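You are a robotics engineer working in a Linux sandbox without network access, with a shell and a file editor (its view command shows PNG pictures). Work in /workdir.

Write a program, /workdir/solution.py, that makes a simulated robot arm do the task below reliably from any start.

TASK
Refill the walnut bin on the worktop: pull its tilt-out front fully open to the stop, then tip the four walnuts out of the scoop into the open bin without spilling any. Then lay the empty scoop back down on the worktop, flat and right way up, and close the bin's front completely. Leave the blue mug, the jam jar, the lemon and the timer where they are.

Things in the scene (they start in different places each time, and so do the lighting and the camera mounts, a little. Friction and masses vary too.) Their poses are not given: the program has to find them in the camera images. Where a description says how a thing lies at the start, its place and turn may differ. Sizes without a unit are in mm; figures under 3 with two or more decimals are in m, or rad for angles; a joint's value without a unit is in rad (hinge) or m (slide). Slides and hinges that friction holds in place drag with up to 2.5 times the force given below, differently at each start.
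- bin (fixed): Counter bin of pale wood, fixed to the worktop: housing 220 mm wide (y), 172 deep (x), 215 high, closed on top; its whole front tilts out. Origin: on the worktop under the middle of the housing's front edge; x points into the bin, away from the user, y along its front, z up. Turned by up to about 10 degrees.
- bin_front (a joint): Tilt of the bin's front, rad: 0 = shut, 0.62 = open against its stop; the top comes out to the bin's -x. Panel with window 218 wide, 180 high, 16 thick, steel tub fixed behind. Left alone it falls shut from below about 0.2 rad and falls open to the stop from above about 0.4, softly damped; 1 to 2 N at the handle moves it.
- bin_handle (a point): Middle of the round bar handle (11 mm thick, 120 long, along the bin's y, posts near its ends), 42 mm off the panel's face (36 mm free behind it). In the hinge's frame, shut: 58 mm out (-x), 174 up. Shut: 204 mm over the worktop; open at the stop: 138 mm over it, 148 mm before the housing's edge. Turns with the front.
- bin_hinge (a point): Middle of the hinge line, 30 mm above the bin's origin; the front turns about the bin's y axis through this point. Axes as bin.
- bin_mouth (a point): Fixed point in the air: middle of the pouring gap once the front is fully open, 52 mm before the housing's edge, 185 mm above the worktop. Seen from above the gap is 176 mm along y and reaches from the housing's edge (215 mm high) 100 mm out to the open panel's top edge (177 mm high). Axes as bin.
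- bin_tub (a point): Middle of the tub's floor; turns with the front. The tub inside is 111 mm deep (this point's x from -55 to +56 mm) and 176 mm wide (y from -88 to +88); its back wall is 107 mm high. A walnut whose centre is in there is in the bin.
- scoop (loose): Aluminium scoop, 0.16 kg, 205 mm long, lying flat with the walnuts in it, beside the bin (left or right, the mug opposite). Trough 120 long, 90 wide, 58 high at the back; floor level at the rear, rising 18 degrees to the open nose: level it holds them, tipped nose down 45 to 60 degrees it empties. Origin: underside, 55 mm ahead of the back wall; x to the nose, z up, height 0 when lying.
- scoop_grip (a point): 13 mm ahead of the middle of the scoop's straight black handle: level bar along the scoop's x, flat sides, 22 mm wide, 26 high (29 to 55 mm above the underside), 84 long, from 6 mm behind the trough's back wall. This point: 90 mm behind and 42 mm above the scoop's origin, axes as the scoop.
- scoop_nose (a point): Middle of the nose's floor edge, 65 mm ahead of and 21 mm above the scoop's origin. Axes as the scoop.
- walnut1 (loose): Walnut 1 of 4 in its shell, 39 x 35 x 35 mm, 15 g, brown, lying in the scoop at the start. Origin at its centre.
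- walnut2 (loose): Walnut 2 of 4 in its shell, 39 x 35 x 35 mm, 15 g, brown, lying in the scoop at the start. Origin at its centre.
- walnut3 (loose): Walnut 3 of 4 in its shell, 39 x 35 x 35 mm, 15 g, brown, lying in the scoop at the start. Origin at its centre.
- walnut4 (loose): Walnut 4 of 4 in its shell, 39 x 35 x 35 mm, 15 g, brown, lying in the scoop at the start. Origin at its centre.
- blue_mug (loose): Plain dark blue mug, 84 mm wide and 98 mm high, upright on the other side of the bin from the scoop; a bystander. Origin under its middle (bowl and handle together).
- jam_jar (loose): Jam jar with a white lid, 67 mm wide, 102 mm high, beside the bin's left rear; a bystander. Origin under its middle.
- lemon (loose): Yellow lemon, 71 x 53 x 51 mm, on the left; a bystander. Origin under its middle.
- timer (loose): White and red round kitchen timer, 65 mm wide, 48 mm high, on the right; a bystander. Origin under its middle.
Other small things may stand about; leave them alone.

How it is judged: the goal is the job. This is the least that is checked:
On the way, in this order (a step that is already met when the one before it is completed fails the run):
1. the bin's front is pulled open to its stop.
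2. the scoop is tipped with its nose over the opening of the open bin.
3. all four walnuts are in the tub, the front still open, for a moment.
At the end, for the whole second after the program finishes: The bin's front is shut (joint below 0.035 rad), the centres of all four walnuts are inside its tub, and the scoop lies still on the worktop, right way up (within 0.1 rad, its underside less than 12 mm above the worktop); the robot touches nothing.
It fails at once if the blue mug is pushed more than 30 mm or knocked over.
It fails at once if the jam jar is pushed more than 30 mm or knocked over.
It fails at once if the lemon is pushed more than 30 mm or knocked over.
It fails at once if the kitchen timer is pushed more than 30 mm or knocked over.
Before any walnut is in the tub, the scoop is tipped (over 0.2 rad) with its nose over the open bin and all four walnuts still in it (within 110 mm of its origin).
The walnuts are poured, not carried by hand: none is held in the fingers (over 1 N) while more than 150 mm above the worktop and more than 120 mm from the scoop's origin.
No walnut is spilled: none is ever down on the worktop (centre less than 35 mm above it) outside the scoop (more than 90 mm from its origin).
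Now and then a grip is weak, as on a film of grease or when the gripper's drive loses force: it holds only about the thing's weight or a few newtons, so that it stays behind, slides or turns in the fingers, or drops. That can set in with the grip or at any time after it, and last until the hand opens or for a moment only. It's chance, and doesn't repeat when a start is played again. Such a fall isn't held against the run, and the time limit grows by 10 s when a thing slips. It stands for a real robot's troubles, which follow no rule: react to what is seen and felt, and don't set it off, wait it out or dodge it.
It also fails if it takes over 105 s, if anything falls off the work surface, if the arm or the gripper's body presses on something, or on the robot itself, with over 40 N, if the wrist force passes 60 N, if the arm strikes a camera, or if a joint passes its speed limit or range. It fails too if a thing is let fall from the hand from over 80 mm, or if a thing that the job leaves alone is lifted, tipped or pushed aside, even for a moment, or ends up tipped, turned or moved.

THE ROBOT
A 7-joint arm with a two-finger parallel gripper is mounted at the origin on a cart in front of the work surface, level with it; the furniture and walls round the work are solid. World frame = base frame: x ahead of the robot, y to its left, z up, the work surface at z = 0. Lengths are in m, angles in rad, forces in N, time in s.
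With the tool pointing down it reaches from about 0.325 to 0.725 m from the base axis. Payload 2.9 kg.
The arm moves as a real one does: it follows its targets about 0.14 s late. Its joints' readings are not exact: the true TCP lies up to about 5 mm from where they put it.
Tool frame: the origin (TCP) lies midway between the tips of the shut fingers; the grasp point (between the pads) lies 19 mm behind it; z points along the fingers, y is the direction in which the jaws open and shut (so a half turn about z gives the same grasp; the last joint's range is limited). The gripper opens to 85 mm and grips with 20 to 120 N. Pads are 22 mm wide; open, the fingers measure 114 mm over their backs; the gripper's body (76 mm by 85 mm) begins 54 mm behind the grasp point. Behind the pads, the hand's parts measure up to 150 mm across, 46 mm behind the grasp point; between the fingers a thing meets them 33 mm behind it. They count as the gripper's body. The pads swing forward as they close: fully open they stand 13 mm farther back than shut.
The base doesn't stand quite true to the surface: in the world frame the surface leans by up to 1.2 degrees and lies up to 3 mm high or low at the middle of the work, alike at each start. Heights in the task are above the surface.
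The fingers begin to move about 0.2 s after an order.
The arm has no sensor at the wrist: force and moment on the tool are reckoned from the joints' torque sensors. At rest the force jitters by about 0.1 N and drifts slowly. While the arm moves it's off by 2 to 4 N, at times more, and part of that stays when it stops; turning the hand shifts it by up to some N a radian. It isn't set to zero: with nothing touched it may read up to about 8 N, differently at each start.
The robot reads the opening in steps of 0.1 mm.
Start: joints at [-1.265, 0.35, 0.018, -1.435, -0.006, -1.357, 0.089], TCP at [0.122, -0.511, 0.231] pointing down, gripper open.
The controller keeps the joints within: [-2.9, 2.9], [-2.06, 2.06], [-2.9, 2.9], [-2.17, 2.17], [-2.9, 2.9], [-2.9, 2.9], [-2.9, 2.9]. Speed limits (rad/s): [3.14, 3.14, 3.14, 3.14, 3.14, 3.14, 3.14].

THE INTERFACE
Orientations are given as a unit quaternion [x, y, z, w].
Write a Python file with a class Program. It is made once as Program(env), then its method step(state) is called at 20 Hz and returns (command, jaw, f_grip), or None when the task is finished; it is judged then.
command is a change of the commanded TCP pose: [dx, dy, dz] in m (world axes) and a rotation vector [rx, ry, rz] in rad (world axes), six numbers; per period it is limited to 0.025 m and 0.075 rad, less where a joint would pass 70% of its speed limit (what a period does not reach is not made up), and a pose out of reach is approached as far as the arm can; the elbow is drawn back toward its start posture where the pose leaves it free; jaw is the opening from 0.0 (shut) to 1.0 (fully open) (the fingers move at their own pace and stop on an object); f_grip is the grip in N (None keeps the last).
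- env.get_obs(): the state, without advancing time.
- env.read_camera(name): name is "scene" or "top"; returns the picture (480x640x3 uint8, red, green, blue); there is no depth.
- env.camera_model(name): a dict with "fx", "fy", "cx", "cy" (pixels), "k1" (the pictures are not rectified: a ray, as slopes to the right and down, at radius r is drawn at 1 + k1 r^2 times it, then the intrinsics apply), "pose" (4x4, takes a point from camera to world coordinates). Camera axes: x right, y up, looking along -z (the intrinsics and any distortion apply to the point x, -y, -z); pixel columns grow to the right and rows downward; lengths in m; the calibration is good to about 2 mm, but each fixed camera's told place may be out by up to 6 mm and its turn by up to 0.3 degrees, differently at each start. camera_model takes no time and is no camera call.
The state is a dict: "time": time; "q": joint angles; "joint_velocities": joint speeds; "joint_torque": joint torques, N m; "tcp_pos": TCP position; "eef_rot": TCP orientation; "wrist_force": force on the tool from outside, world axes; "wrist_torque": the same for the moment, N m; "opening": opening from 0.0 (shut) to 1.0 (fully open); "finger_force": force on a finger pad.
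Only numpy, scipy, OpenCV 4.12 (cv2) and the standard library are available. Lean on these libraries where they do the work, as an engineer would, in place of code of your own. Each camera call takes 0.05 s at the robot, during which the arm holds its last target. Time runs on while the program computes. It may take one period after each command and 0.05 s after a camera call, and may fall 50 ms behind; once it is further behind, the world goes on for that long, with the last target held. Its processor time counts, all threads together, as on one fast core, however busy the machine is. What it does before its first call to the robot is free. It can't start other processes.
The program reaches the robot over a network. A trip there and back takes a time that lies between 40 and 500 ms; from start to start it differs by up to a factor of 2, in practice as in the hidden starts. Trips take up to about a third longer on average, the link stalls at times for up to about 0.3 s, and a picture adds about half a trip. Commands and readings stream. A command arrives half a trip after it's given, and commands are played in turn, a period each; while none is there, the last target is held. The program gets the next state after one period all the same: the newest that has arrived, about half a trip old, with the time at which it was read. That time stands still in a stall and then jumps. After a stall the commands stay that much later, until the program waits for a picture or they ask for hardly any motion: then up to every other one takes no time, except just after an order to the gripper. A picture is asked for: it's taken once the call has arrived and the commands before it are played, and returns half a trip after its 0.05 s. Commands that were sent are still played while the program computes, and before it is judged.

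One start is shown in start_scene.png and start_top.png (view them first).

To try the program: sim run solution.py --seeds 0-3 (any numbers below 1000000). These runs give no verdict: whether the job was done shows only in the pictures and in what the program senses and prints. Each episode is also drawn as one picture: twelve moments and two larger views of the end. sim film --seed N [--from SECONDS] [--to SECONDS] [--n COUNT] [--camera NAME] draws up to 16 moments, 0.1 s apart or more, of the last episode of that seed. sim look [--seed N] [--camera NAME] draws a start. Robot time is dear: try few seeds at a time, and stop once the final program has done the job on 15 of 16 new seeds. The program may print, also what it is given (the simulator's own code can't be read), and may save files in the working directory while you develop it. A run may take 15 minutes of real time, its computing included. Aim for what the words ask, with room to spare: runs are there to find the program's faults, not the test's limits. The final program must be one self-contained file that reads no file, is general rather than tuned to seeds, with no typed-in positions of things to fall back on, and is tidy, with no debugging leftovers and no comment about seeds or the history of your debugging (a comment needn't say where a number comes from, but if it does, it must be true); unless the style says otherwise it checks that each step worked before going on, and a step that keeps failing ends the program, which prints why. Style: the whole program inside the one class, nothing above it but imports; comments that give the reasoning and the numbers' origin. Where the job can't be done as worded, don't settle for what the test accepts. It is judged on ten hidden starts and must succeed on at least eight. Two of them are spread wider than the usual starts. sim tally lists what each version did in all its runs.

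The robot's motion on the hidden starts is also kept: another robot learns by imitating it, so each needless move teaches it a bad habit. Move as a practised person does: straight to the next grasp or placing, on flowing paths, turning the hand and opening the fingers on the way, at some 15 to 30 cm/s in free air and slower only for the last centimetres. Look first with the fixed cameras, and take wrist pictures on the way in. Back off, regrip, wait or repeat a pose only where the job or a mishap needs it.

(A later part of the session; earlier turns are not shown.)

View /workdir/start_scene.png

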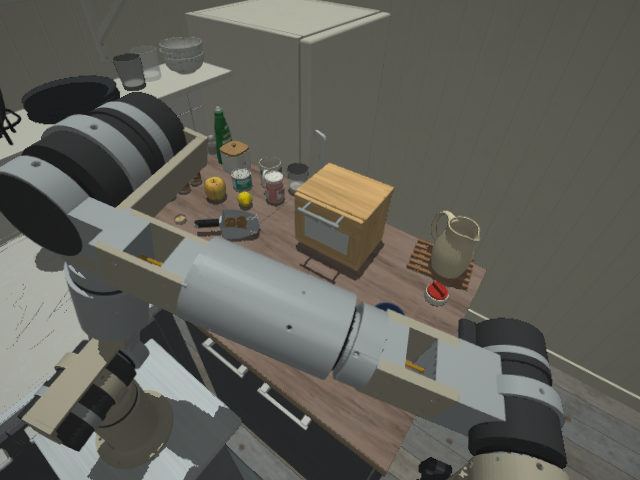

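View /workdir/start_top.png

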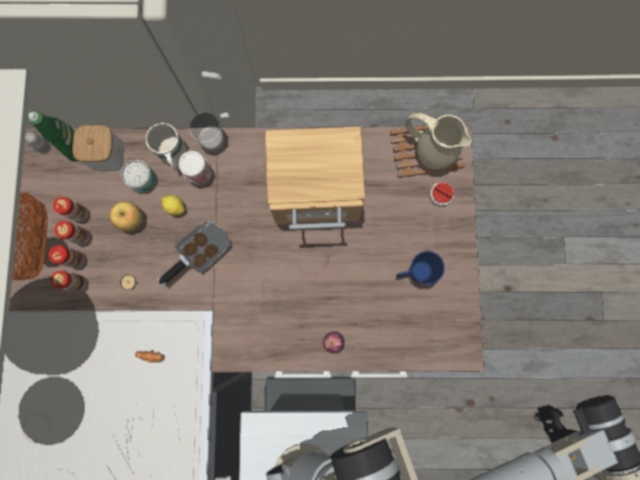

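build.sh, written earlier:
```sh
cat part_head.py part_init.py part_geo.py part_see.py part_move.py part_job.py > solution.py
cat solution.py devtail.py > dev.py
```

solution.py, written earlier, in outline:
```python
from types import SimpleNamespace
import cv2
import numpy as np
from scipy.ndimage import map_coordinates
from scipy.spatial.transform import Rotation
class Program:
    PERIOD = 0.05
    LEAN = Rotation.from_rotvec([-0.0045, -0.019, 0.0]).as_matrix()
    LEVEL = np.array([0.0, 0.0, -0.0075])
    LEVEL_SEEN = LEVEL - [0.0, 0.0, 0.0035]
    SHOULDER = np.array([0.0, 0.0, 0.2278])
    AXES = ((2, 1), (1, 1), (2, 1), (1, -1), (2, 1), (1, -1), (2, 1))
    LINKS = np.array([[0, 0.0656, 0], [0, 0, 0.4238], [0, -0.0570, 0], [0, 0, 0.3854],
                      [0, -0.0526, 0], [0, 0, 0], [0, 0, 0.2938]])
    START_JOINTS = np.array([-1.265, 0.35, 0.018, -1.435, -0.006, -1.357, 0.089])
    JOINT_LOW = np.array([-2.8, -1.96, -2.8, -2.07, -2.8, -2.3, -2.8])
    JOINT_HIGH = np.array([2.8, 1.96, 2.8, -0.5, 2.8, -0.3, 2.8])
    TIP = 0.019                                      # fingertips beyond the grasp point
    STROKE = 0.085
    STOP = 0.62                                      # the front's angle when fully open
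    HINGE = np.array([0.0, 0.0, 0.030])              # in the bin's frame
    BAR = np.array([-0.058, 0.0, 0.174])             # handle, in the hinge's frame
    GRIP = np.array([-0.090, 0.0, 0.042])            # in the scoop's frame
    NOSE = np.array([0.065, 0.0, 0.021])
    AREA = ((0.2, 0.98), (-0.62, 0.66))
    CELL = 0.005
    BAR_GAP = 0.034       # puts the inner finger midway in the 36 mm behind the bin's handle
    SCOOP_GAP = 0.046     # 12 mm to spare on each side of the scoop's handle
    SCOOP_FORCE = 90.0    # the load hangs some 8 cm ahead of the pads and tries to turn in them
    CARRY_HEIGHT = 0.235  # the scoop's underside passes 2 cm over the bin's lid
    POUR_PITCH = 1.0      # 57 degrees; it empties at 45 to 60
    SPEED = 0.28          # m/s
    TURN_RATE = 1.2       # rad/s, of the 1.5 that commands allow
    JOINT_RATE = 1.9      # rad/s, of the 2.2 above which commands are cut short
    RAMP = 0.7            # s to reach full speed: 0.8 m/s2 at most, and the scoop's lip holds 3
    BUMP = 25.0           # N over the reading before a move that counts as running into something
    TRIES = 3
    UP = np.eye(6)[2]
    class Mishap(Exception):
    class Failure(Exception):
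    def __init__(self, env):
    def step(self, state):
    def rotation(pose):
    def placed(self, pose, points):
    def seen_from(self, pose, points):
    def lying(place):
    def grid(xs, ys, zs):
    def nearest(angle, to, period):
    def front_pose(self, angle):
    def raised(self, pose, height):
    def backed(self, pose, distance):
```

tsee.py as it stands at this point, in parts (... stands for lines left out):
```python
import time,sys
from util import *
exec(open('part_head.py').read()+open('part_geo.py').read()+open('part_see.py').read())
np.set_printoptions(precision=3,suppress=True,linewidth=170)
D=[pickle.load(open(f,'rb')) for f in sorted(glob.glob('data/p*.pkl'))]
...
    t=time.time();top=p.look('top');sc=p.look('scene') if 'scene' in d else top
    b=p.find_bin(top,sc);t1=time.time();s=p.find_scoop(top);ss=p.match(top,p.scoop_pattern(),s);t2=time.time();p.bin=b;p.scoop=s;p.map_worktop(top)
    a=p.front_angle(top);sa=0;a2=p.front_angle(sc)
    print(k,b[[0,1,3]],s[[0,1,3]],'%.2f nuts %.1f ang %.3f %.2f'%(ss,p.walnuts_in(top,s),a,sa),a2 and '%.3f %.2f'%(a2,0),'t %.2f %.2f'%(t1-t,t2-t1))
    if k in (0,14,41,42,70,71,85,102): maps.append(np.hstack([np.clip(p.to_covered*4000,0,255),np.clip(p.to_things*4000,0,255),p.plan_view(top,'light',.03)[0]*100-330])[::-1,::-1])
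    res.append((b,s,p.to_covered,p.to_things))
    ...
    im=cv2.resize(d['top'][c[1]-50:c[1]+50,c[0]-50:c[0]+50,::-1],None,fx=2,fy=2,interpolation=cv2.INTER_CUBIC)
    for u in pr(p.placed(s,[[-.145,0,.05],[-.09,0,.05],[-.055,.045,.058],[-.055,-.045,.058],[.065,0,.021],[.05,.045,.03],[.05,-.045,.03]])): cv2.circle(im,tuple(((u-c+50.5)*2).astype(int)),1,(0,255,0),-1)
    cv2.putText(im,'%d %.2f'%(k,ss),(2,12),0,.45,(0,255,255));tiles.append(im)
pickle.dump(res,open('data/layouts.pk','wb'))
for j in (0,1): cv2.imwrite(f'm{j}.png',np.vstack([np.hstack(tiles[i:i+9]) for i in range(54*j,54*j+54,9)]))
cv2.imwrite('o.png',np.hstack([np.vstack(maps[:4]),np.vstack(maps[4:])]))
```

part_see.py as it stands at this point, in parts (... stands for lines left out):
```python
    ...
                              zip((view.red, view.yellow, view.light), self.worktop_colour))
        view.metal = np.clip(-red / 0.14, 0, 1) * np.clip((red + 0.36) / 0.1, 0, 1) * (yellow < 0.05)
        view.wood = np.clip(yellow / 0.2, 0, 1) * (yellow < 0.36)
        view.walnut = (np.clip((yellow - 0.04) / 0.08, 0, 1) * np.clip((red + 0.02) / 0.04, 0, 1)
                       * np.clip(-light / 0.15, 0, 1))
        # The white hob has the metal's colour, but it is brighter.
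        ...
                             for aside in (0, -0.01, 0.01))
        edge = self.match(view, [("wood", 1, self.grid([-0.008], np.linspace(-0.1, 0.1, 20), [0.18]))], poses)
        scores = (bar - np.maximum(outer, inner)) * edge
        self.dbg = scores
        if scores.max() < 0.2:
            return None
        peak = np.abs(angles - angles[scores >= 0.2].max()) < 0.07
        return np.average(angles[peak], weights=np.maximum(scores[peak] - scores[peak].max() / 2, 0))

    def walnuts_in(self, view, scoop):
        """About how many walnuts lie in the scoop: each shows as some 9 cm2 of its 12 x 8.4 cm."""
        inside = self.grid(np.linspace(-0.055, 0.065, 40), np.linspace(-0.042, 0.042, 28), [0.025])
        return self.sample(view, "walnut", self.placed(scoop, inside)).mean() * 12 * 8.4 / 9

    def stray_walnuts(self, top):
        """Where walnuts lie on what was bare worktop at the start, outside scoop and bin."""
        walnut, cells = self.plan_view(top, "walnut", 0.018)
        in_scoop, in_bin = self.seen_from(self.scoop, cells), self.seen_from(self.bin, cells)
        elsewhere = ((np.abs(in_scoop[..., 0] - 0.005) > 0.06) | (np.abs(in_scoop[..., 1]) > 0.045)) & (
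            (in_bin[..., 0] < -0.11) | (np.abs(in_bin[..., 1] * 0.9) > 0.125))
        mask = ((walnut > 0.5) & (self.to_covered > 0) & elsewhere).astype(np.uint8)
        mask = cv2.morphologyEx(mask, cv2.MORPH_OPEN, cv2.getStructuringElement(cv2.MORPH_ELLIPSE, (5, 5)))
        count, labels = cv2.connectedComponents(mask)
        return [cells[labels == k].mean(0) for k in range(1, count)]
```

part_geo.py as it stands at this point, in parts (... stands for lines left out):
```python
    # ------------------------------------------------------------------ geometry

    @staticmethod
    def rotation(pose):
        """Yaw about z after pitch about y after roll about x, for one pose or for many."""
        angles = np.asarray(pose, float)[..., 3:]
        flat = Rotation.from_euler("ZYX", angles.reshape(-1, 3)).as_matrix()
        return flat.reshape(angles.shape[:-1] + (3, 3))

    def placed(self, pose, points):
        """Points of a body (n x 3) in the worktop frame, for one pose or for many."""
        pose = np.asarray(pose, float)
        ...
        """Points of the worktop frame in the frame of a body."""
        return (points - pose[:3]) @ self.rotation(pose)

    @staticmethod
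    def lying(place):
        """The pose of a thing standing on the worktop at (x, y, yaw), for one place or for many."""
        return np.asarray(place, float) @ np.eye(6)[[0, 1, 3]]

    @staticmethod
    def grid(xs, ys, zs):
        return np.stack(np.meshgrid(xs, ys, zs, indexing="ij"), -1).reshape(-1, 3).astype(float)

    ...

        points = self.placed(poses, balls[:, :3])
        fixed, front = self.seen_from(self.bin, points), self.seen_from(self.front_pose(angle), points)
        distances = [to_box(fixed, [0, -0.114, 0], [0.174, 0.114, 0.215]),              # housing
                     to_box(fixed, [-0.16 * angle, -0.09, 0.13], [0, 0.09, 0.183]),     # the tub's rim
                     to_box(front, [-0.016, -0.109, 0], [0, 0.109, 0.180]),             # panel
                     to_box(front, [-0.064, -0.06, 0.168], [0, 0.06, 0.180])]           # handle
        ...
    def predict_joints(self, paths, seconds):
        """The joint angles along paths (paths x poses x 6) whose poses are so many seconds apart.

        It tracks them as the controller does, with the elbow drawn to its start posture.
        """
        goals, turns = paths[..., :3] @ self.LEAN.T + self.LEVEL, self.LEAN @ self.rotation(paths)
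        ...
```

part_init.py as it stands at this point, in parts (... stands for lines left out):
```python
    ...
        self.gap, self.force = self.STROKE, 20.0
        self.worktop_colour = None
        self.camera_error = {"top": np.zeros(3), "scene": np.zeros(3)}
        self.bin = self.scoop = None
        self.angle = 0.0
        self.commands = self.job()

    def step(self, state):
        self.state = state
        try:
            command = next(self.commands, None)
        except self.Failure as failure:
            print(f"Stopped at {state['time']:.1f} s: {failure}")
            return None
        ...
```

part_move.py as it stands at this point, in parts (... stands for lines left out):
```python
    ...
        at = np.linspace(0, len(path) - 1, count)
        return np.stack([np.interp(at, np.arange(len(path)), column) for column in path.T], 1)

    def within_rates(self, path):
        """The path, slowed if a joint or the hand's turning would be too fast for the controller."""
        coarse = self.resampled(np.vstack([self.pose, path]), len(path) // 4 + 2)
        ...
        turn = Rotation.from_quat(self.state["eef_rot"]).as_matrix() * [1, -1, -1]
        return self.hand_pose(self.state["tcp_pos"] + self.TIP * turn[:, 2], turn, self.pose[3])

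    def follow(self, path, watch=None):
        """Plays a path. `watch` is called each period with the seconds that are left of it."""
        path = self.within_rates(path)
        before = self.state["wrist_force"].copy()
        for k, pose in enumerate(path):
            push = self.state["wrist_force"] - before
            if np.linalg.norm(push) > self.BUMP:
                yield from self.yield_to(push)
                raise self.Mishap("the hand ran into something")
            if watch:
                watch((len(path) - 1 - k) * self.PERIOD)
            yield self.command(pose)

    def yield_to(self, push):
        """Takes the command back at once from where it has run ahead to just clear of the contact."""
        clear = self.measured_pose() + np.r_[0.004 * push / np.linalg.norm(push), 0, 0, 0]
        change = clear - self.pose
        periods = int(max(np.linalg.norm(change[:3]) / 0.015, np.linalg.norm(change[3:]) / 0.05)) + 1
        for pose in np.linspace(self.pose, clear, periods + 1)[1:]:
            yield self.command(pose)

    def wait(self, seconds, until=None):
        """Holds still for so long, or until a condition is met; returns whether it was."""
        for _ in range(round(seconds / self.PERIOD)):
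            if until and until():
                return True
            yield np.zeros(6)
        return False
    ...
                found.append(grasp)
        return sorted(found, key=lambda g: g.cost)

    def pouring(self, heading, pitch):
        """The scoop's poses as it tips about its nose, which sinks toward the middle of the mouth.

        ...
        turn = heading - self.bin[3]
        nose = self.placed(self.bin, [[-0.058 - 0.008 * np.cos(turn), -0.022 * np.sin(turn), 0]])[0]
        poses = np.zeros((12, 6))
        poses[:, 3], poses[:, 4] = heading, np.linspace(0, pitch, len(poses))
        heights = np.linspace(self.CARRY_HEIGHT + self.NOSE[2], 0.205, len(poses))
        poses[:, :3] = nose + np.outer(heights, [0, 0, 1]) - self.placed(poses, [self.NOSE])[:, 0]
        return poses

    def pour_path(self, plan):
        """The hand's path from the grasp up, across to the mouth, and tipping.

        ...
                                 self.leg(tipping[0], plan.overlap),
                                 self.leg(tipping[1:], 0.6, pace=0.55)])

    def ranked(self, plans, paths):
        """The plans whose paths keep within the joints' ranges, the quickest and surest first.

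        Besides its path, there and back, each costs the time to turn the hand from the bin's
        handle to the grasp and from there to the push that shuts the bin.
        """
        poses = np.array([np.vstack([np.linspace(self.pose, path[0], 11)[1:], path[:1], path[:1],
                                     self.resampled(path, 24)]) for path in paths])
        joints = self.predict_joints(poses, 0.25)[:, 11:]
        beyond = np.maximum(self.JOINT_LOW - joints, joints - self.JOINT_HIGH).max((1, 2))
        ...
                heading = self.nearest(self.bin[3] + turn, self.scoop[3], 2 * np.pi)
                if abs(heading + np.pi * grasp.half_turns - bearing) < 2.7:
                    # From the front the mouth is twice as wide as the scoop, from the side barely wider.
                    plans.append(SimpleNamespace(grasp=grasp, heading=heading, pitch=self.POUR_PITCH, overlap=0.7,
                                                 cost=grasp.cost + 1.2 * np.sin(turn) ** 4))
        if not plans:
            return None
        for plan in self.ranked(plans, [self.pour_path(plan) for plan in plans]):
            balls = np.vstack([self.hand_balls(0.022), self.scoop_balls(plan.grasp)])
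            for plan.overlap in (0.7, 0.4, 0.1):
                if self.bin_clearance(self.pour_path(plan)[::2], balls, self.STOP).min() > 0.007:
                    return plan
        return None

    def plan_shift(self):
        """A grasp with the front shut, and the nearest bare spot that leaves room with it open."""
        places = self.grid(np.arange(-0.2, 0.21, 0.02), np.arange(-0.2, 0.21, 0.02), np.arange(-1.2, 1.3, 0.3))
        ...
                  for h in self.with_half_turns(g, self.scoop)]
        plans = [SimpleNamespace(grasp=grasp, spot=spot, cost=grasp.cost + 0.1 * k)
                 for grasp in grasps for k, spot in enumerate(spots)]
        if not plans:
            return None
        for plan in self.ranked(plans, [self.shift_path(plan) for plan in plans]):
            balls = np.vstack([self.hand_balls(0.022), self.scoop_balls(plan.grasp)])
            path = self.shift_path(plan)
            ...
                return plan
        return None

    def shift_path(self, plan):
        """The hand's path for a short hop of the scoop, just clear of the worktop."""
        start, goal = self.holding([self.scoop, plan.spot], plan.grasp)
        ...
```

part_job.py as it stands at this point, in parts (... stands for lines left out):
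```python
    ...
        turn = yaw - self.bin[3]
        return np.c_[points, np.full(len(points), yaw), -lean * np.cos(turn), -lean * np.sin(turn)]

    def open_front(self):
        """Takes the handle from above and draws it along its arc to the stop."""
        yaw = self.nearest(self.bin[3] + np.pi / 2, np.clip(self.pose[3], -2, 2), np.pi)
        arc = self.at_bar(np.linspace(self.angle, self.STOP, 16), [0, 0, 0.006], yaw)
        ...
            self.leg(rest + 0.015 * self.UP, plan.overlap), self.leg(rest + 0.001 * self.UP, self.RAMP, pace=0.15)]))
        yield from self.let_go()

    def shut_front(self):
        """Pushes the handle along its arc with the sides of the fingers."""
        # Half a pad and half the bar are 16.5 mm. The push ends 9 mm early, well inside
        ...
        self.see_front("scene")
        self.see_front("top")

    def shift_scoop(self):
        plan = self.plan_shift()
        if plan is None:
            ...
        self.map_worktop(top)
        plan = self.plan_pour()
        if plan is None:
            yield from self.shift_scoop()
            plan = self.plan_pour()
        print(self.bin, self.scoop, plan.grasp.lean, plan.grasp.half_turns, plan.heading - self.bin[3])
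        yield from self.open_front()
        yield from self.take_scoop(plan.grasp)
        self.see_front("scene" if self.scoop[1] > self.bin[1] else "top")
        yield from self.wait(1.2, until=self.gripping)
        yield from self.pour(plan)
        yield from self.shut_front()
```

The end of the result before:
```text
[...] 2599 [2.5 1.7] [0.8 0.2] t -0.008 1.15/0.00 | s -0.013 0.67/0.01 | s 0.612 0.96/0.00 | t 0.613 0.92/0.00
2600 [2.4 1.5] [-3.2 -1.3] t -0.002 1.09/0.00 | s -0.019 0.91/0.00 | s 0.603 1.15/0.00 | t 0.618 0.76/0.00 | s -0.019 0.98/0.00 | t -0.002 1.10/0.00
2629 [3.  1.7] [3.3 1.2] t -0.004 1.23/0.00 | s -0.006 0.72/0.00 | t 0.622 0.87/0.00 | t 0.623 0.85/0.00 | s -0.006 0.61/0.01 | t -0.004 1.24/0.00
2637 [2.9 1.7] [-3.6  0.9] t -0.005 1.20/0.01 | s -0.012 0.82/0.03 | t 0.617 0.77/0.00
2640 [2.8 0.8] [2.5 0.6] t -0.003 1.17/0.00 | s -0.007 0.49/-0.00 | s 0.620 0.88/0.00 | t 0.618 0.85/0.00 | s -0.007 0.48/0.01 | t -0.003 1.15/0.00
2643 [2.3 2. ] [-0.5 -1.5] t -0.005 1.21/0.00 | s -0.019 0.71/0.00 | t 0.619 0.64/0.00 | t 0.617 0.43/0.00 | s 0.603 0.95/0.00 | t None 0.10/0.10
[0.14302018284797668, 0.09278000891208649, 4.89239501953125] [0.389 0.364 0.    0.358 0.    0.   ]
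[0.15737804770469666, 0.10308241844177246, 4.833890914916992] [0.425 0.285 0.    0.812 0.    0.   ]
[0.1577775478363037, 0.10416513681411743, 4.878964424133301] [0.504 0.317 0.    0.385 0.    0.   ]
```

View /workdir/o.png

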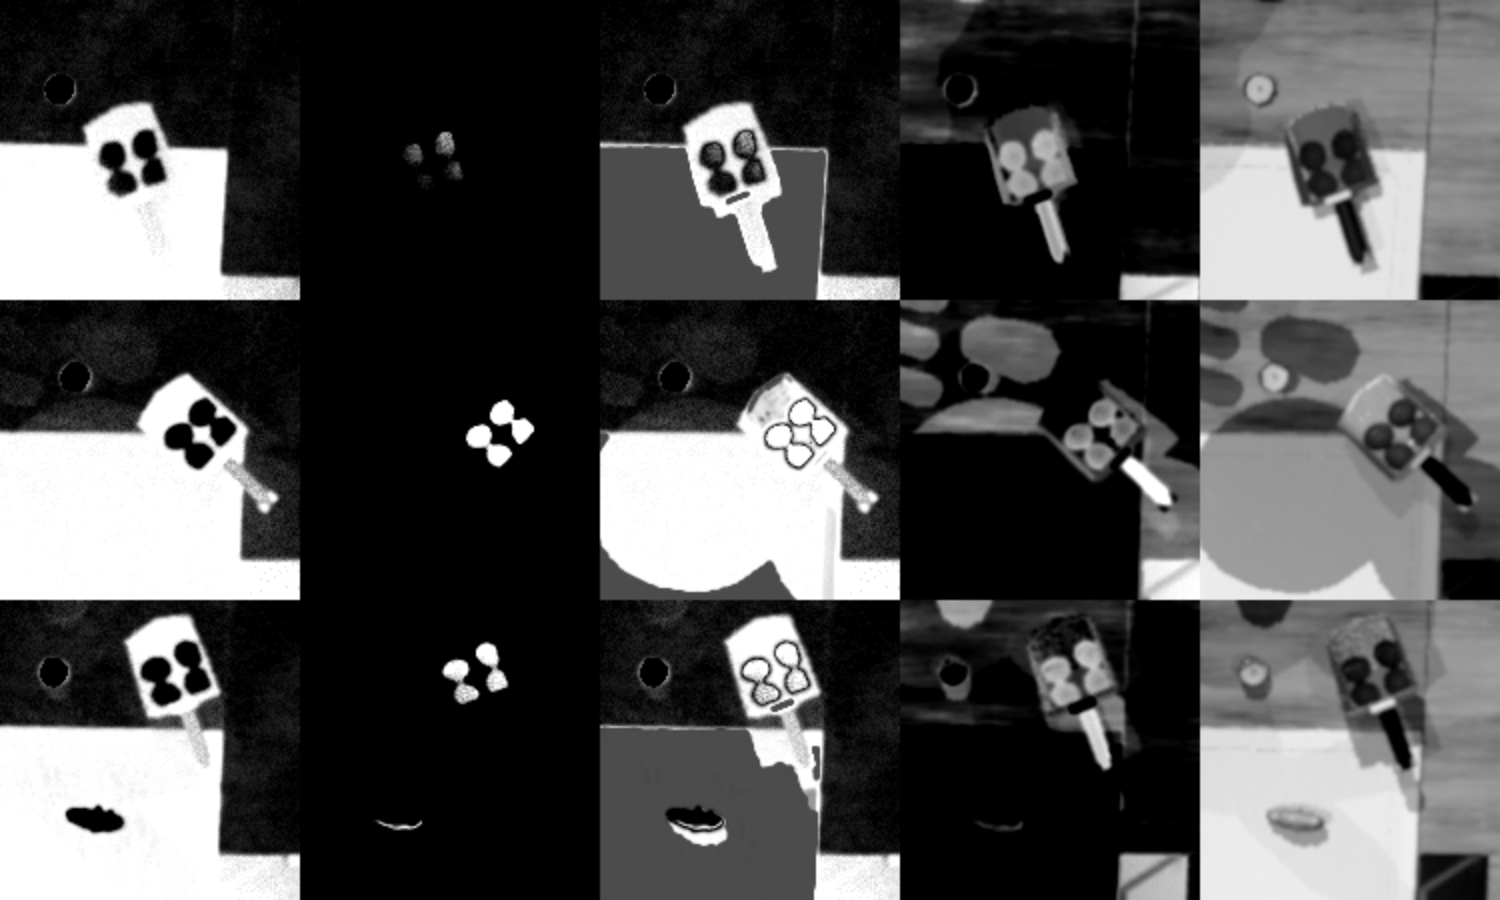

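```bash
cd /workdir; python3 - <<'E'
s=open('part_see.py').read()
s=s.replace("np.clip((yellow - 0.04) / 0.08, 0, 1)","np.clip((yellow - 0.02) / 0.06, 0, 1)").replace("        self.dbg = scores\n","")
s=s.replace('''        mask = ((walnut > 0.5) & (self.to_covered > 0) & elsewhere).astype(np.uint8)''','''        brown = walnut * self.plan_view(top, "wood", 0.018)[0] > 0.5
        mask = (brown & elsewhere & (self.to_covered > 0)).astype(np.uint8)''')
s=s.replace('''"""Where walnuts lie on what was bare worktop at the start, outside scoop and bin."""''','''"""How many walnuts lie on what was bare worktop at the start, outside scoop and bin."""''')
s=s.replace('''        count, labels = cv2.connectedComponents(mask)
        return [cells[labels == k].mean(0) for k in range(1, count)]''','''        return cv2.connectedComponents(mask)[0] - 1''')
s=s.replace("(np.abs(in_bin[..., 1] * 0.9) > 0.125)","(np.abs(in_bin[..., 1]) > 0.17)")
a=s.index("    def walnuts_in");b=s.index("    def stray_walnuts")
s=s[:a]+'''    def walnut_cover(self, top):
        """The share of the scoop's floor that the picture shows as walnut."""
        floor = self.grid(np.linspace(-0.05, 0.06, 40), np.linspace(-0.038, 0.038, 28), [0.025])
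        return self.sample(top, "walnut", self.placed(self.scoop, floor)).mean()

'''+s[b:]
open('part_see.py','w').write(s)

s=open('part_geo.py').read()
s=s.replace('''to_box(fixed, [-0.16 * angle, -0.09, 0.13], [0, 0.09, 0.183]),     # the tub's rim''','''to_box(mirrored, [-0.15 * angle, 0.085, 0.1], [0, 0.095, 0.195]),  # the tub's sides''')
s=s.replace('''        distances = [''','''        mirrored = np.where([False, True, False], np.abs(fixed), fixed)
        distances = [''')
s=s.replace('''        It tracks them as the controller does, with the elbow drawn to its start posture.''','''        The elbow is drawn toward its start posture at a rate that matches logged
        runs of the controller to about 0.1 rad.''')
open('part_geo.py','w').write(s)

s=open('part_init.py').read()
s=s.replace('''        self.bin = self.scoop = None
        self.angle = 0.0
''','''        self.bin = self.scoop = None
        self.to_covered = self.to_things = None
        self.angle = 0.0            # of the bin's front
        self.shut_reading = {}      # the angle each camera reads for the shut front
        self.full_cover = None      # walnut_cover() with all four in the scoop
        self.loaded = True          # walnuts are still in the scoop
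        self.slipped = False        # the grip was weak at some time during the pour
        self.spilled = 0
''').replace("    TRIES = 3\n","    TRIES = 4\n")
open('part_init.py','w').write(s)

s=open('part_move.py').read()
a=s.index("    def follow");b=s.index("    def yield_to")
s=s[:a]+'''    def follow(self, path, watch=None):
        """Plays a path, calling `watch` each period with the seconds that are left of it.

        If `watch` returns true the hand brakes and goes back the way it came, and the
        result is how far it had got, in m. A path played to its end gives None.
        """
        path = self.within_rates(path)
        before = self.state["wrist_force"].copy()
        at, rate, turned_at = 0.0, 1.0, None
        while 0 <= at <= len(path) - 1:
            push = self.state["wrist_force"] - before
            if np.linalg.norm(push) > self.BUMP:
                yield from self.yield_to(push)
                raise self.Mishap("the hand ran into something")
            if watch and watch((len(path) - 1 - at) * self.PERIOD) and turned_at is None:
                turned_at = np.linalg.norm(self.pose[:3] - path[0, :3])
            if turned_at is not None:
                # Braking a rise can be sharp; braking across has to keep the walnuts behind the lip.
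                rate = max(rate - (1.0 if turned_at < 0.15 else 0.2), -1.0)
            yield self.command(self.along(path, [at])[0])
            at += rate
        if turned_at is not None:
            yield self.command(path[0] if at < 0 else path[-1])
        return turned_at

'''+s[b:]
a=s.index("    @staticmethod\n    def resampled");b=s.index("    def within_rates")
s=s[:a]+'''    @staticmethod
    def along(path, indices):
        return np.stack([np.interp(indices, np.arange(len(path)), column) for column in path.T], 1)

    def resampled(self, path, count):
        return self.along(path, np.linspace(0, len(path) - 1, count))

'''+s[b:]
a=s.index("    def pour_path");b=s.index("    def ranked")
s=s[:a]+'''    def pour_poses(self, plan):
        """The hand's poses at the grasp, at the top of the lift, and while tipping."""
        start = self.holding(self.scoop, plan.grasp)
        tipping = self.holding(self.pouring(plan.heading), plan.grasp)
        side = np.sign(self.seen_from(self.bin, self.scoop[:3])[1])
        swerve = np.r_[self.rotation(self.bin) @ [0, side * plan.swerve, 0], 0, 0, 0]
        return start, self.raised(start + swerve, tipping[0, 2]), tipping

    def pour_path(self, plan):
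        """The hand's path from the grasp up, across to the mouth, and tipping.

        The first 2 cm go gently: a hold that fails to take the load then shows
        while the scoop is still too low to turn far enough to spill.
        """
        start, high, tipping = self.pour_poses(plan)
        return self.path(start, [self.leg(start + 0.018 * self.UP), self.leg(high, 0.3),
                                 self.leg(tipping[0], plan.overlap), self.leg(tipping[1:], 0.6, pace=0.55)])

    def carries_clear(self, path, grasp, angle):
        """Whether hand and scoop keep clear of the bin and, while low, of the loose things."""
        scoop = self.scoop_balls(grasp)
        to_bin = self.bin_clearance(path, np.vstack([self.hand_balls(0.022), scoop]), angle)
        corners = self.placed(path, scoop[:, :3])
        to_things = np.where(corners[..., 2] < 0.11, self.read_plan(self.to_things, corners), 1).min(1)
        # Where it starts with less room than is asked, it must just get no closer.
        return (to_bin.min() > min(0.01, to_bin[0] - 0.002)
                and to_things.min() > min(0.015, to_things[0] - 0.003))

'''+s[b:]
s=s.replace("def pouring(self, heading, pitch):","def pouring(self, heading):").replace("np.linspace(0, pitch, len(poses))","np.linspace(0, self.POUR_PITCH, len(poses))")
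s=s.replace("heading=heading, pitch=self.POUR_PITCH, overlap=0.7,\n                                                 cost","heading=heading,\n                                                 cost")
a=s.index("        if not plans:\n            return None\n        for plan in self.ranked(plans, [self.pour_path");b=s.index("    def plan_shift")
s=s[:a]+'''        # A scoop that lies close under the open front's corner has to swerve outward as it rises.
        for swerve in (0.0, 0.07):
            for plan in plans:
                plan.swerve, plan.overlap = swerve, self.RAMP
            for plan in self.ranked(plans, [self.pour_path(plan) for plan in plans])[:12]:
                for plan.overlap in (self.RAMP, 0.3):
                    if self.carries_clear(self.pour_path(plan)[::2], plan.grasp, self.STOP):
                        return plan
        return None

'''+s[b:]
a=s.index("        if not plans:\n            return None\n        for plan in self.ranked(plans, [self.shift_path");b=s.index("    def shift_path")
s=s[:a]+'''        return next((plan for plan in self.ranked(plans, [self.shift_path(plan) for plan in plans])
                     if self.carries_clear(self.shift_path(plan), plan.grasp, self.angle)), None)

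'''+s[b:]
s=s.replace('''        """
        poses = np.array([np.vstack([np.linspace(self.pose''','''        """
        if not plans:
            return []
        poses = np.array([np.vstack([np.linspace(self.pose''')
open('part_move.py','w').write(s)
E
cat > part_job.py <<'E'
    # ------------------------------------------------------------------ the bin's front

    def at_bar(self, angles, leans, behind, above, yaw):
        """The hand's poses for angles of the front, with the grasp point behind and above the bar.

        Behind and above are in the frame of the hand, which leans toward the robot. It leans
        less than asked where the arm can't fold so far: the wrist stays 0.42 m from the
        shoulder, and the elbow's range ends at about 0.39.
        """
        def offset(lean, back, up):
            lean, back, up = np.broadcast_arrays(lean, back, up)
            local = [-back * np.cos(lean) - up * np.sin(lean), 0 * lean, up * np.cos(lean) - back * np.sin(lean)]
            return np.stack(local, -1) @ self.rotation(self.bin).T

        angles, leans, behind, above = np.broadcast_arrays(angles, leans, behind, above)
        bars = self.placed(self.front_pose(angles), [self.BAR])[:, 0]
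        tried = np.linspace(0.6, -0.3, 19)
        wrists = bars[:, None] + offset(tried, behind[:, None], above[:, None] + self.LINKS[-1, 2])
        most = [np.interp(0.42, row, tried) for row in np.linalg.norm(wrists - self.SHOULDER, axis=-1)]
        leans, turn = np.minimum(leans, most), yaw - self.bin[3]
        return np.c_[bars + offset(leans, behind, above), np.full(len(bars), yaw),
                     -leans * np.cos(turn), -leans * np.sin(turn)]

    def see_front(self, first):
        """The front's angle as the first camera that shows the handle sees it, or None."""
        for name in sorted(self.camera_error, key=lambda other: other != first):
            angle = self.front_angle(self.look(name))
            if angle is not None:
                return angle - self.shut_reading[name]
        return None

    def open_front(self):
        """Takes the handle from above and draws it along its arc to the stop."""
        yaw = self.nearest(self.bin[3] + np.pi / 2, np.clip(self.pose[3], -2, 2), np.pi)
        angles = np.linspace(self.angle, self.STOP - 0.01, 16)
        arc = self.at_bar(angles, 0.1 + 0.4 * angles, 0.0, 0.006, yaw)
        # The lean that is possible at the stop sets an even turn of the hand over the whole pull.
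        arc[:, 4:] = np.linspace(arc[0, 4:], arc[-1, 4:], len(arc))

        def set_fingers(left):
            # Ordered now, the fingers start as the arm arrives. They are set 2 mm
            # under the bar's thickness: a light pinch in which it can turn.
            self.gap = 0.009 if left < 0.1 else self.BAR_GAP

        def ease_off(left):
            if self.opening() < 0.0094:
                raise self.Mishap("the fingers missed the bin's handle")
            # Toward the end the front's own weight pulls it outward. Slack fingers
            # let it down onto the stop without forcing it there.
            if left < 0.55:
                self.gap = 0.028

        self.force = 20.0
        yield from self.follow(self.reach(arc[0], self.BAR_GAP), set_fingers)
        yield from self.wait(1.2, until=lambda: self.opening() < 0.015)
        yield from self.follow(self.path(self.pose, [self.leg(arc[1:], pace=0.45)]), ease_off)
        self.angle = self.STOP

    def push_arc(self):
        """The hand's poses for pushing the handle shut with the sides of the fingers.

        The bar has to rise steeply at first and binds on fingers that rise any less. So they
        start low, 13 mm short of it, slide up it by 11 mm, and lean under it as reach allows.
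        """
        # From the stop the push ends 9 mm early, well inside the range from which the front falls
        # shut, so that it can't jam against the housing. A front that has stuck is pushed home.
        angles = np.linspace(self.angle, 0.05 if self.angle > 0.25 else -0.01, 16)
        above = np.interp(angles, [0.35, self.STOP], [-0.002, -0.013])
        behind = np.full(len(angles), 0.0165)    # half a pad and half the bar
        return self.at_bar(np.r_[angles[0], angles], 0.4, np.r_[behind[0] + 0.013, behind],
                           np.r_[above[0] - 0.008, above], self.bin[3])

    def shut_front(self, arc):
        # The hand leaves up and to the left, out of both cameras' view of the handle.
        away = arc[-1] + np.r_[self.rotation(self.bin) @ [-0.05, 0.03, 0.07], 0, 0, 0]
        pace = 0.5 if self.angle > 0.25 else 0.08
        yield from self.follow(self.path(self.pose, [self.leg(arc[1:], pace=pace), self.leg(away, 0.3)]))
        for _ in range(2):
            angle = self.see_front("top")
            if angle is not None and angle < self.SHUT:
                return
            yield from self.wait(0.6)
        raise self.Mishap("the bin's front is not seen shut")

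    # ------------------------------------------------------------------ the scoop

    def take_scoop(self, grasp):
        """Brings the fingers round the scoop's handle and starts them closing."""
        def set_fingers(left):
            if left < 0.1:
                self.gap, self.force = 0.0, self.SCOOP_FORCE
            elif left < 1 or self.bin_clearance(self.pose, self.hand_balls(self.SCOOP_GAP), self.angle) > 0.02:
                self.gap = self.SCOOP_GAP

        yield from self.follow(self.reach(self.holding(self.scoop, grasp), self.SCOOP_GAP), set_fingers)
        yield from self.wait(0.15)

    def grip_is_weak(self):
        """Whether the pads have lost their force on the scoop's handle. Raises if it is gone."""
        if self.opening() < 0.014:
            raise self.Mishap("the scoop is not in the fingers")
        return self.state["finger_force"] < 0.5 * self.SCOOP_FORCE

    def let_go(self):
        self.gap = self.SCOOP_GAP
        yield from self.wait(1.2, until=lambda: self.opening() > 0.027)

    def carry(self, path, committed):
        """Carries the scoop from the worktop along a path, gripping afresh if the hold gives way.

        A weak grip lets it turn in the fingers, so it goes back down to be taken again.
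        In the last `committed` seconds of the path going on is the safer course.
        """
        def watch(left):
            weak = self.grip_is_weak()
            self.slipped |= weak
            return weak and left > committed

        for _ in range(self.TRIES):
            self.gap, self.force, self.slipped = 0.0, self.SCOOP_FORCE, False
            yield from self.wait(1.2, until=lambda: self.opening() < 0.024)
            yield from self.wait(0.2, until=lambda: not self.grip_is_weak())
            turned_at = yield from self.follow(path, watch)
            if turned_at is None:
                return
            print(f"The grip on the scoop gave way at {self.state['time']:.1f} s; taking it again.")
            yield from self.let_go()
            if turned_at > 0.06:
                raise self.Mishap("the scoop may have shifted in the fingers")
        raise self.Failure("the grip on the scoop keeps giving way")

    def shift_scoop(self):
        """Moves the scoop out from where the open front would keep the hand from its handle."""
        plan = self.plan_shift()
        if plan is None:
            raise self.Failure("there is no way to take the scoop and keep clear of the bin")
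        yield from self.take_scoop(plan.grasp)
        yield from self.carry(self.shift_path(plan), committed=0.7)
        yield from self.let_go()
        self.scoop = plan.spot

    def pour(self, plan):
        """Lifts the scoop, empties it into the bin and lays it back where it was."""
        start, high, tipping = self.pour_poses(plan)

        def watch(_):
            self.slipped |= self.grip_is_weak()

        def put_back(first):
            # It is let go 1 mm up, since the arm is stiff and the worktop more so.
            yield from self.follow(self.path(self.pose, [
                first, self.leg(high, 0.6), self.leg(start + 0.015 * self.UP, plan.overlap),
                self.leg(start + 0.001 * self.UP, self.RAMP, pace=0.15)]), watch)

        try:
            # Tipping takes the last 2.2 s; by then the nose is coming over the mouth.
            yield from self.carry(self.pour_path(plan), committed=2.2)
        except self.Mishap:
            if self.gap == 0 and self.opening() > 0.014 and self.pose[2] > start[2] + 0.06:
                yield from put_back(self.leg(np.r_[self.pose[:2], high[2] + 0.03, self.pose[3], start[4:]]))
            raise
        yield from self.wait(0.3)
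        yield from put_back(self.leg(tipping[-2::-1]))
        yield from self.let_go()

    def check_poured(self):
        """Looks whether the scoop lies where it was put and is empty."""
        top = self.look("top")
        place, score = self.refine(top, self.scoop_pattern(), self.scoop[[0, 1, 3]], [0.012, 0.012, 0.1])
        if score > 0.5:
            self.scoop = self.lying(place)
        elif self.slipped:
            # Where the arm hides the scoop, only a grip that was firm to the end vouches for it.
            raise self.Mishap("the scoop slipped and is not seen in its place")
        self.count_walnuts(top)
        if self.loaded:
            raise self.Mishap("walnuts are left in the scoop")

    def count_walnuts(self, top):
        # One walnut makes a quarter of the cover that was seen at the start.
        self.loaded = self.walnut_cover(top) > 0.1 * self.full_cover
        self.spilled = self.stray_walnuts(top)

    # ------------------------------------------------------------------ the job

    def survey(self):
        """Finds the bin, the scoop and the free worktop from the start posture."""
        top, scene = self.look("top"), self.look("scene")
        self.bin = self.find_bin(top, scene)
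        if self.bin is None:
            raise self.Failure("the bin is not seen")
        self.scoop = self.find_scoop(top)
        if self.scoop is None:
            raise self.Failure("the scoop is not seen")
        self.map_worktop(top)
        self.full_cover = self.walnut_cover(top)
        for view in (top, scene):
            angle = self.front_angle(view)
            self.shut_reading[view.name] = angle if angle is not None and angle < 0.05 else 0.0

    def take_stock(self):
        """After a mishap: lets go, moves out of the top camera's view and sees how things stand."""
        if self.gap < 0.014:
            self.gap = self.SCOOP_GAP if self.gap == 0 else self.BAR_GAP
            yield from self.wait(1.2, until=lambda: self.opening() > 0.027)
        side = -np.sign(self.scoop[1])
        away = self.backed(self.pose, 0.055) if self.pose[2] < 0.24 else self.pose
        lookout = np.array([0.38, 0.3 * side, 0.29, np.clip(self.pose[3], -1.2, 1.2), 0, 0])
        yield from self.follow(self.path(self.pose, [
            self.leg(away), self.leg(self.raised(away, 0.29), self.RAMP), self.leg(lookout, 0.4)]))
        yield from self.wait(0.5)
        # At rest in free air the arm is where it was told, even if commands were cut short.
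        self.pose = self.measured_pose()
        top = self.look("top")
        scoop, angle = self.find_scoop(top), self.see_front("top")
        if scoop is None:
            raise self.Failure("the scoop is not seen lying on the worktop")
        if angle is None:
            raise self.Failure("the bin's handle is not seen")
        self.scoop, self.angle = scoop, float(np.clip(angle, 0, self.STOP))
        self.count_walnuts(top)

    def refill(self):
        """Does whatever is left of the job."""
        pouring = self.loaded
        if pouring:
            plan = self.plan_pour()
            if plan is None:
                yield from self.shift_scoop()
                plan = self.plan_pour()
            if plan is None:
                raise self.Failure("the arm can't bring the scoop to the bin's mouth")
            if self.angle < self.OPEN:
                yield from self.open_front()
            yield from self.take_scoop(plan.grasp)
            # While the fingers close, the camera on the side away from the arm checks the front.
            angle = self.see_front("scene" if self.scoop[1] > self.bin[1] else "top")
            if angle is None or angle < self.OPEN:
                raise self.Mishap("the bin's front is not seen open")
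            yield from self.pour(plan)
        if self.angle >= self.SHUT:
            arc = self.push_arc()
            yield from self.follow(self.reach(arc[0], self.SCOOP_GAP))
            if pouring:
                self.check_poured()
            yield from self.shut_front(arc)

    def job(self):
        # Commands are changes of the commanded pose, which begins as that of the start posture.
        point, turn, _ = self.arm_pose(self.START_JOINTS[None])
        self.pose = self.hand_pose(point[0], turn[0], self.START_JOINTS[0])
        self.survey()
        for attempt in range(self.TRIES):
            try:
                if attempt:
                    yield from self.take_stock()
                yield from self.refill()
            except self.Mishap as mishap:
                print(f"Mishap at {self.state['time']:.1f} s: {mishap}.")
                continue
            if self.spilled:
                raise self.Failure(f"the bin is shut, but {self.spilled} walnut(s) lie on the worktop")
            print(f"Done at {self.state['time']:.1f} s: the scoop is empty and the bin is shut.")
            return
        raise self.Failure(f"still not done after {self.TRIES} tries")
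E
python3 - <<'E'
s=open('/workdir/part_init.py').read()
s=s.replace("    BAR_GAP","    OPEN, SHUT = 0.57, 0.025    # bounds on the front's angle, which the cameras read to about 0.015\n    BAR_GAP",1)
open('/workdir/part_init.py','w').write(s)
E
sh build.sh
cat > tkin.py <<'E'
"""Offline dry run of the whole job on a kinematic stand-in: joint margins, rates, clearances."""
import pickle,time,sys,numpy as np,io,contextlib
from solution import Program, Rotation
np.set_printoptions(precision=2,suppress=True,linewidth=170)
L=pickle.load(open('data/layouts.pk','rb'))
def run(b,s,tc,tt):
    class P(Program):
        def survey(p): p.bin,p.scoop,p.to_covered,p.to_things=b,s,tc,tt
        def see_front(p,f): return p.angle if p.gap==0 else 0
        def check_poured(p): pass
        def plan_pour(p): p.plan=super().plan_pour(); return p.plan
    p=P(None);q=p.START_JOINTS.copy();rec=[];op=.085
    for i in range(3000):
        st=dict(time=i*.05,q=q,wrist_force=np.zeros(3),opening=op/.085,finger_force=90.)
        with contextlib.redirect_stdout(io.StringIO()) as f: out=p.step(st)
        if out is None: break
        op=max(p.gap,.0205 if p.gap==0 else .0101)
        qn=p.predict_joints(p.pose[None,None],.05)[0,0]
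        g=p.commands;n=[]
        while g is not None and hasattr(g,'gi_code'): n.append(g.gi_code.co_name); g=g.gi_yieldfrom
        n=n[2]
        cl=p.bin_clearance(p.pose,p.hand_balls(op),p.angle) if n not in('shut_front','open_front') else 1
        rec.append((qn,abs(qn-q).max()/.05,np.linalg.norm(out[0][3:]),cl,n,p.pose.copy()));q=qn
    if not rec: return 'FAIL '+f.getvalue().strip(),True
    Q=np.array([r[0] for r in rec]);k=Q[:,3].argmin();c=np.array([r[3] for r in rec]);N=[r[4] for r in rec]
    near=np.array([np.linalg.norm(r[5][:3]-p.placed(p.front_pose(.62),[p.BAR])[0])<.07 for r in rec]);c2=np.where(near,1,c)
    bad='Done' not in f.getvalue() or Q[:,3].min()<-2.14 or Q[:,3].max()>-.42 or abs(Q[:,6]).max()>2.83 or max(r[1] for r in rec)>2.1 or c2.min()<.008 or c.min()<0 or Q[:,5].max()>-.25
    return 'T %.1f q4 %.2f(%s) %.2f q6 %.2f %.2f q7 %.2f rate %.2f rot %.3f cl %.0f(%s) near %.0f %s %s %s'%(i*.05,Q[k,3],N[k],Q[:,3].max(),Q[:,5].min(),Q[:,5].max(),abs(Q[:,6]).max(),max(r[1] for r in rec),max(r[2] for r in rec),c2.min()*1e3,N[c2.argmin()],c.min()*1e3,'SHIFT'*('shift_scoop' in N),'SWERVE'*bool(p.plan and p.plan.swerve),f.getvalue().strip()[:60]*('Done' not in f.getvalue())),bad
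def one(k):
    if k<len(L): b,s,tc,tt=L[k]
    else:
        r=np.random.default_rng(k);b0,s0,tc,tt=L[k%len(L)];tc=np.ones_like(tc);tt=np.ones_like(tt);p=Program(None)
        while 1:
            b=p.lying([r.uniform(.49,.70),r.uniform(-.17,.14),r.uniform(-.2,.2)]);s=p.lying([r.uniform(.35,.62),r.choice([-1,1])*r.uniform(.18,.42),r.uniform(-np.pi,np.pi)])
            pts=p.seen_from(b,p.placed(s,p.grid([-.145,-.055,.065],[-.045,.045],[0])))
            g=p.placed(s,[p.GRIP])[0]
            if ((abs(pts[:,1])>.135)|(pts[:,0]<-.06)).all() and .34<np.hypot(*g[:2])<.74: break
    m,bad=run(b,s,tc,tt);return k,b[[0,1,3]],s[[0,1,3]],m,bad
if __name__=='__main__':
    from multiprocessing import Pool
    R=Pool(4).map(one,range(int(sys.argv[1]),int(sys.argv[2])))
    for r in R:
        if r[4] or 'S' in r[3]: print('!'*int(r[4]),*r[:4])
    print(len(R),sum(r[4] for r in R),np.mean([float(r[3].split()[1]) for r in R if r[3][0]=='T']))
E
sed -i 's/p.walnuts_in(top,s)/p.walnut_cover(top)*10/' tsee.py; export OMP_NUM_THREADS=1; python3 tsee.py 2>&1 | sed 's/.*\] \(.*\) nuts/\1 nuts/' | sort -n | head -3; python3 tkin.py 0 310
```

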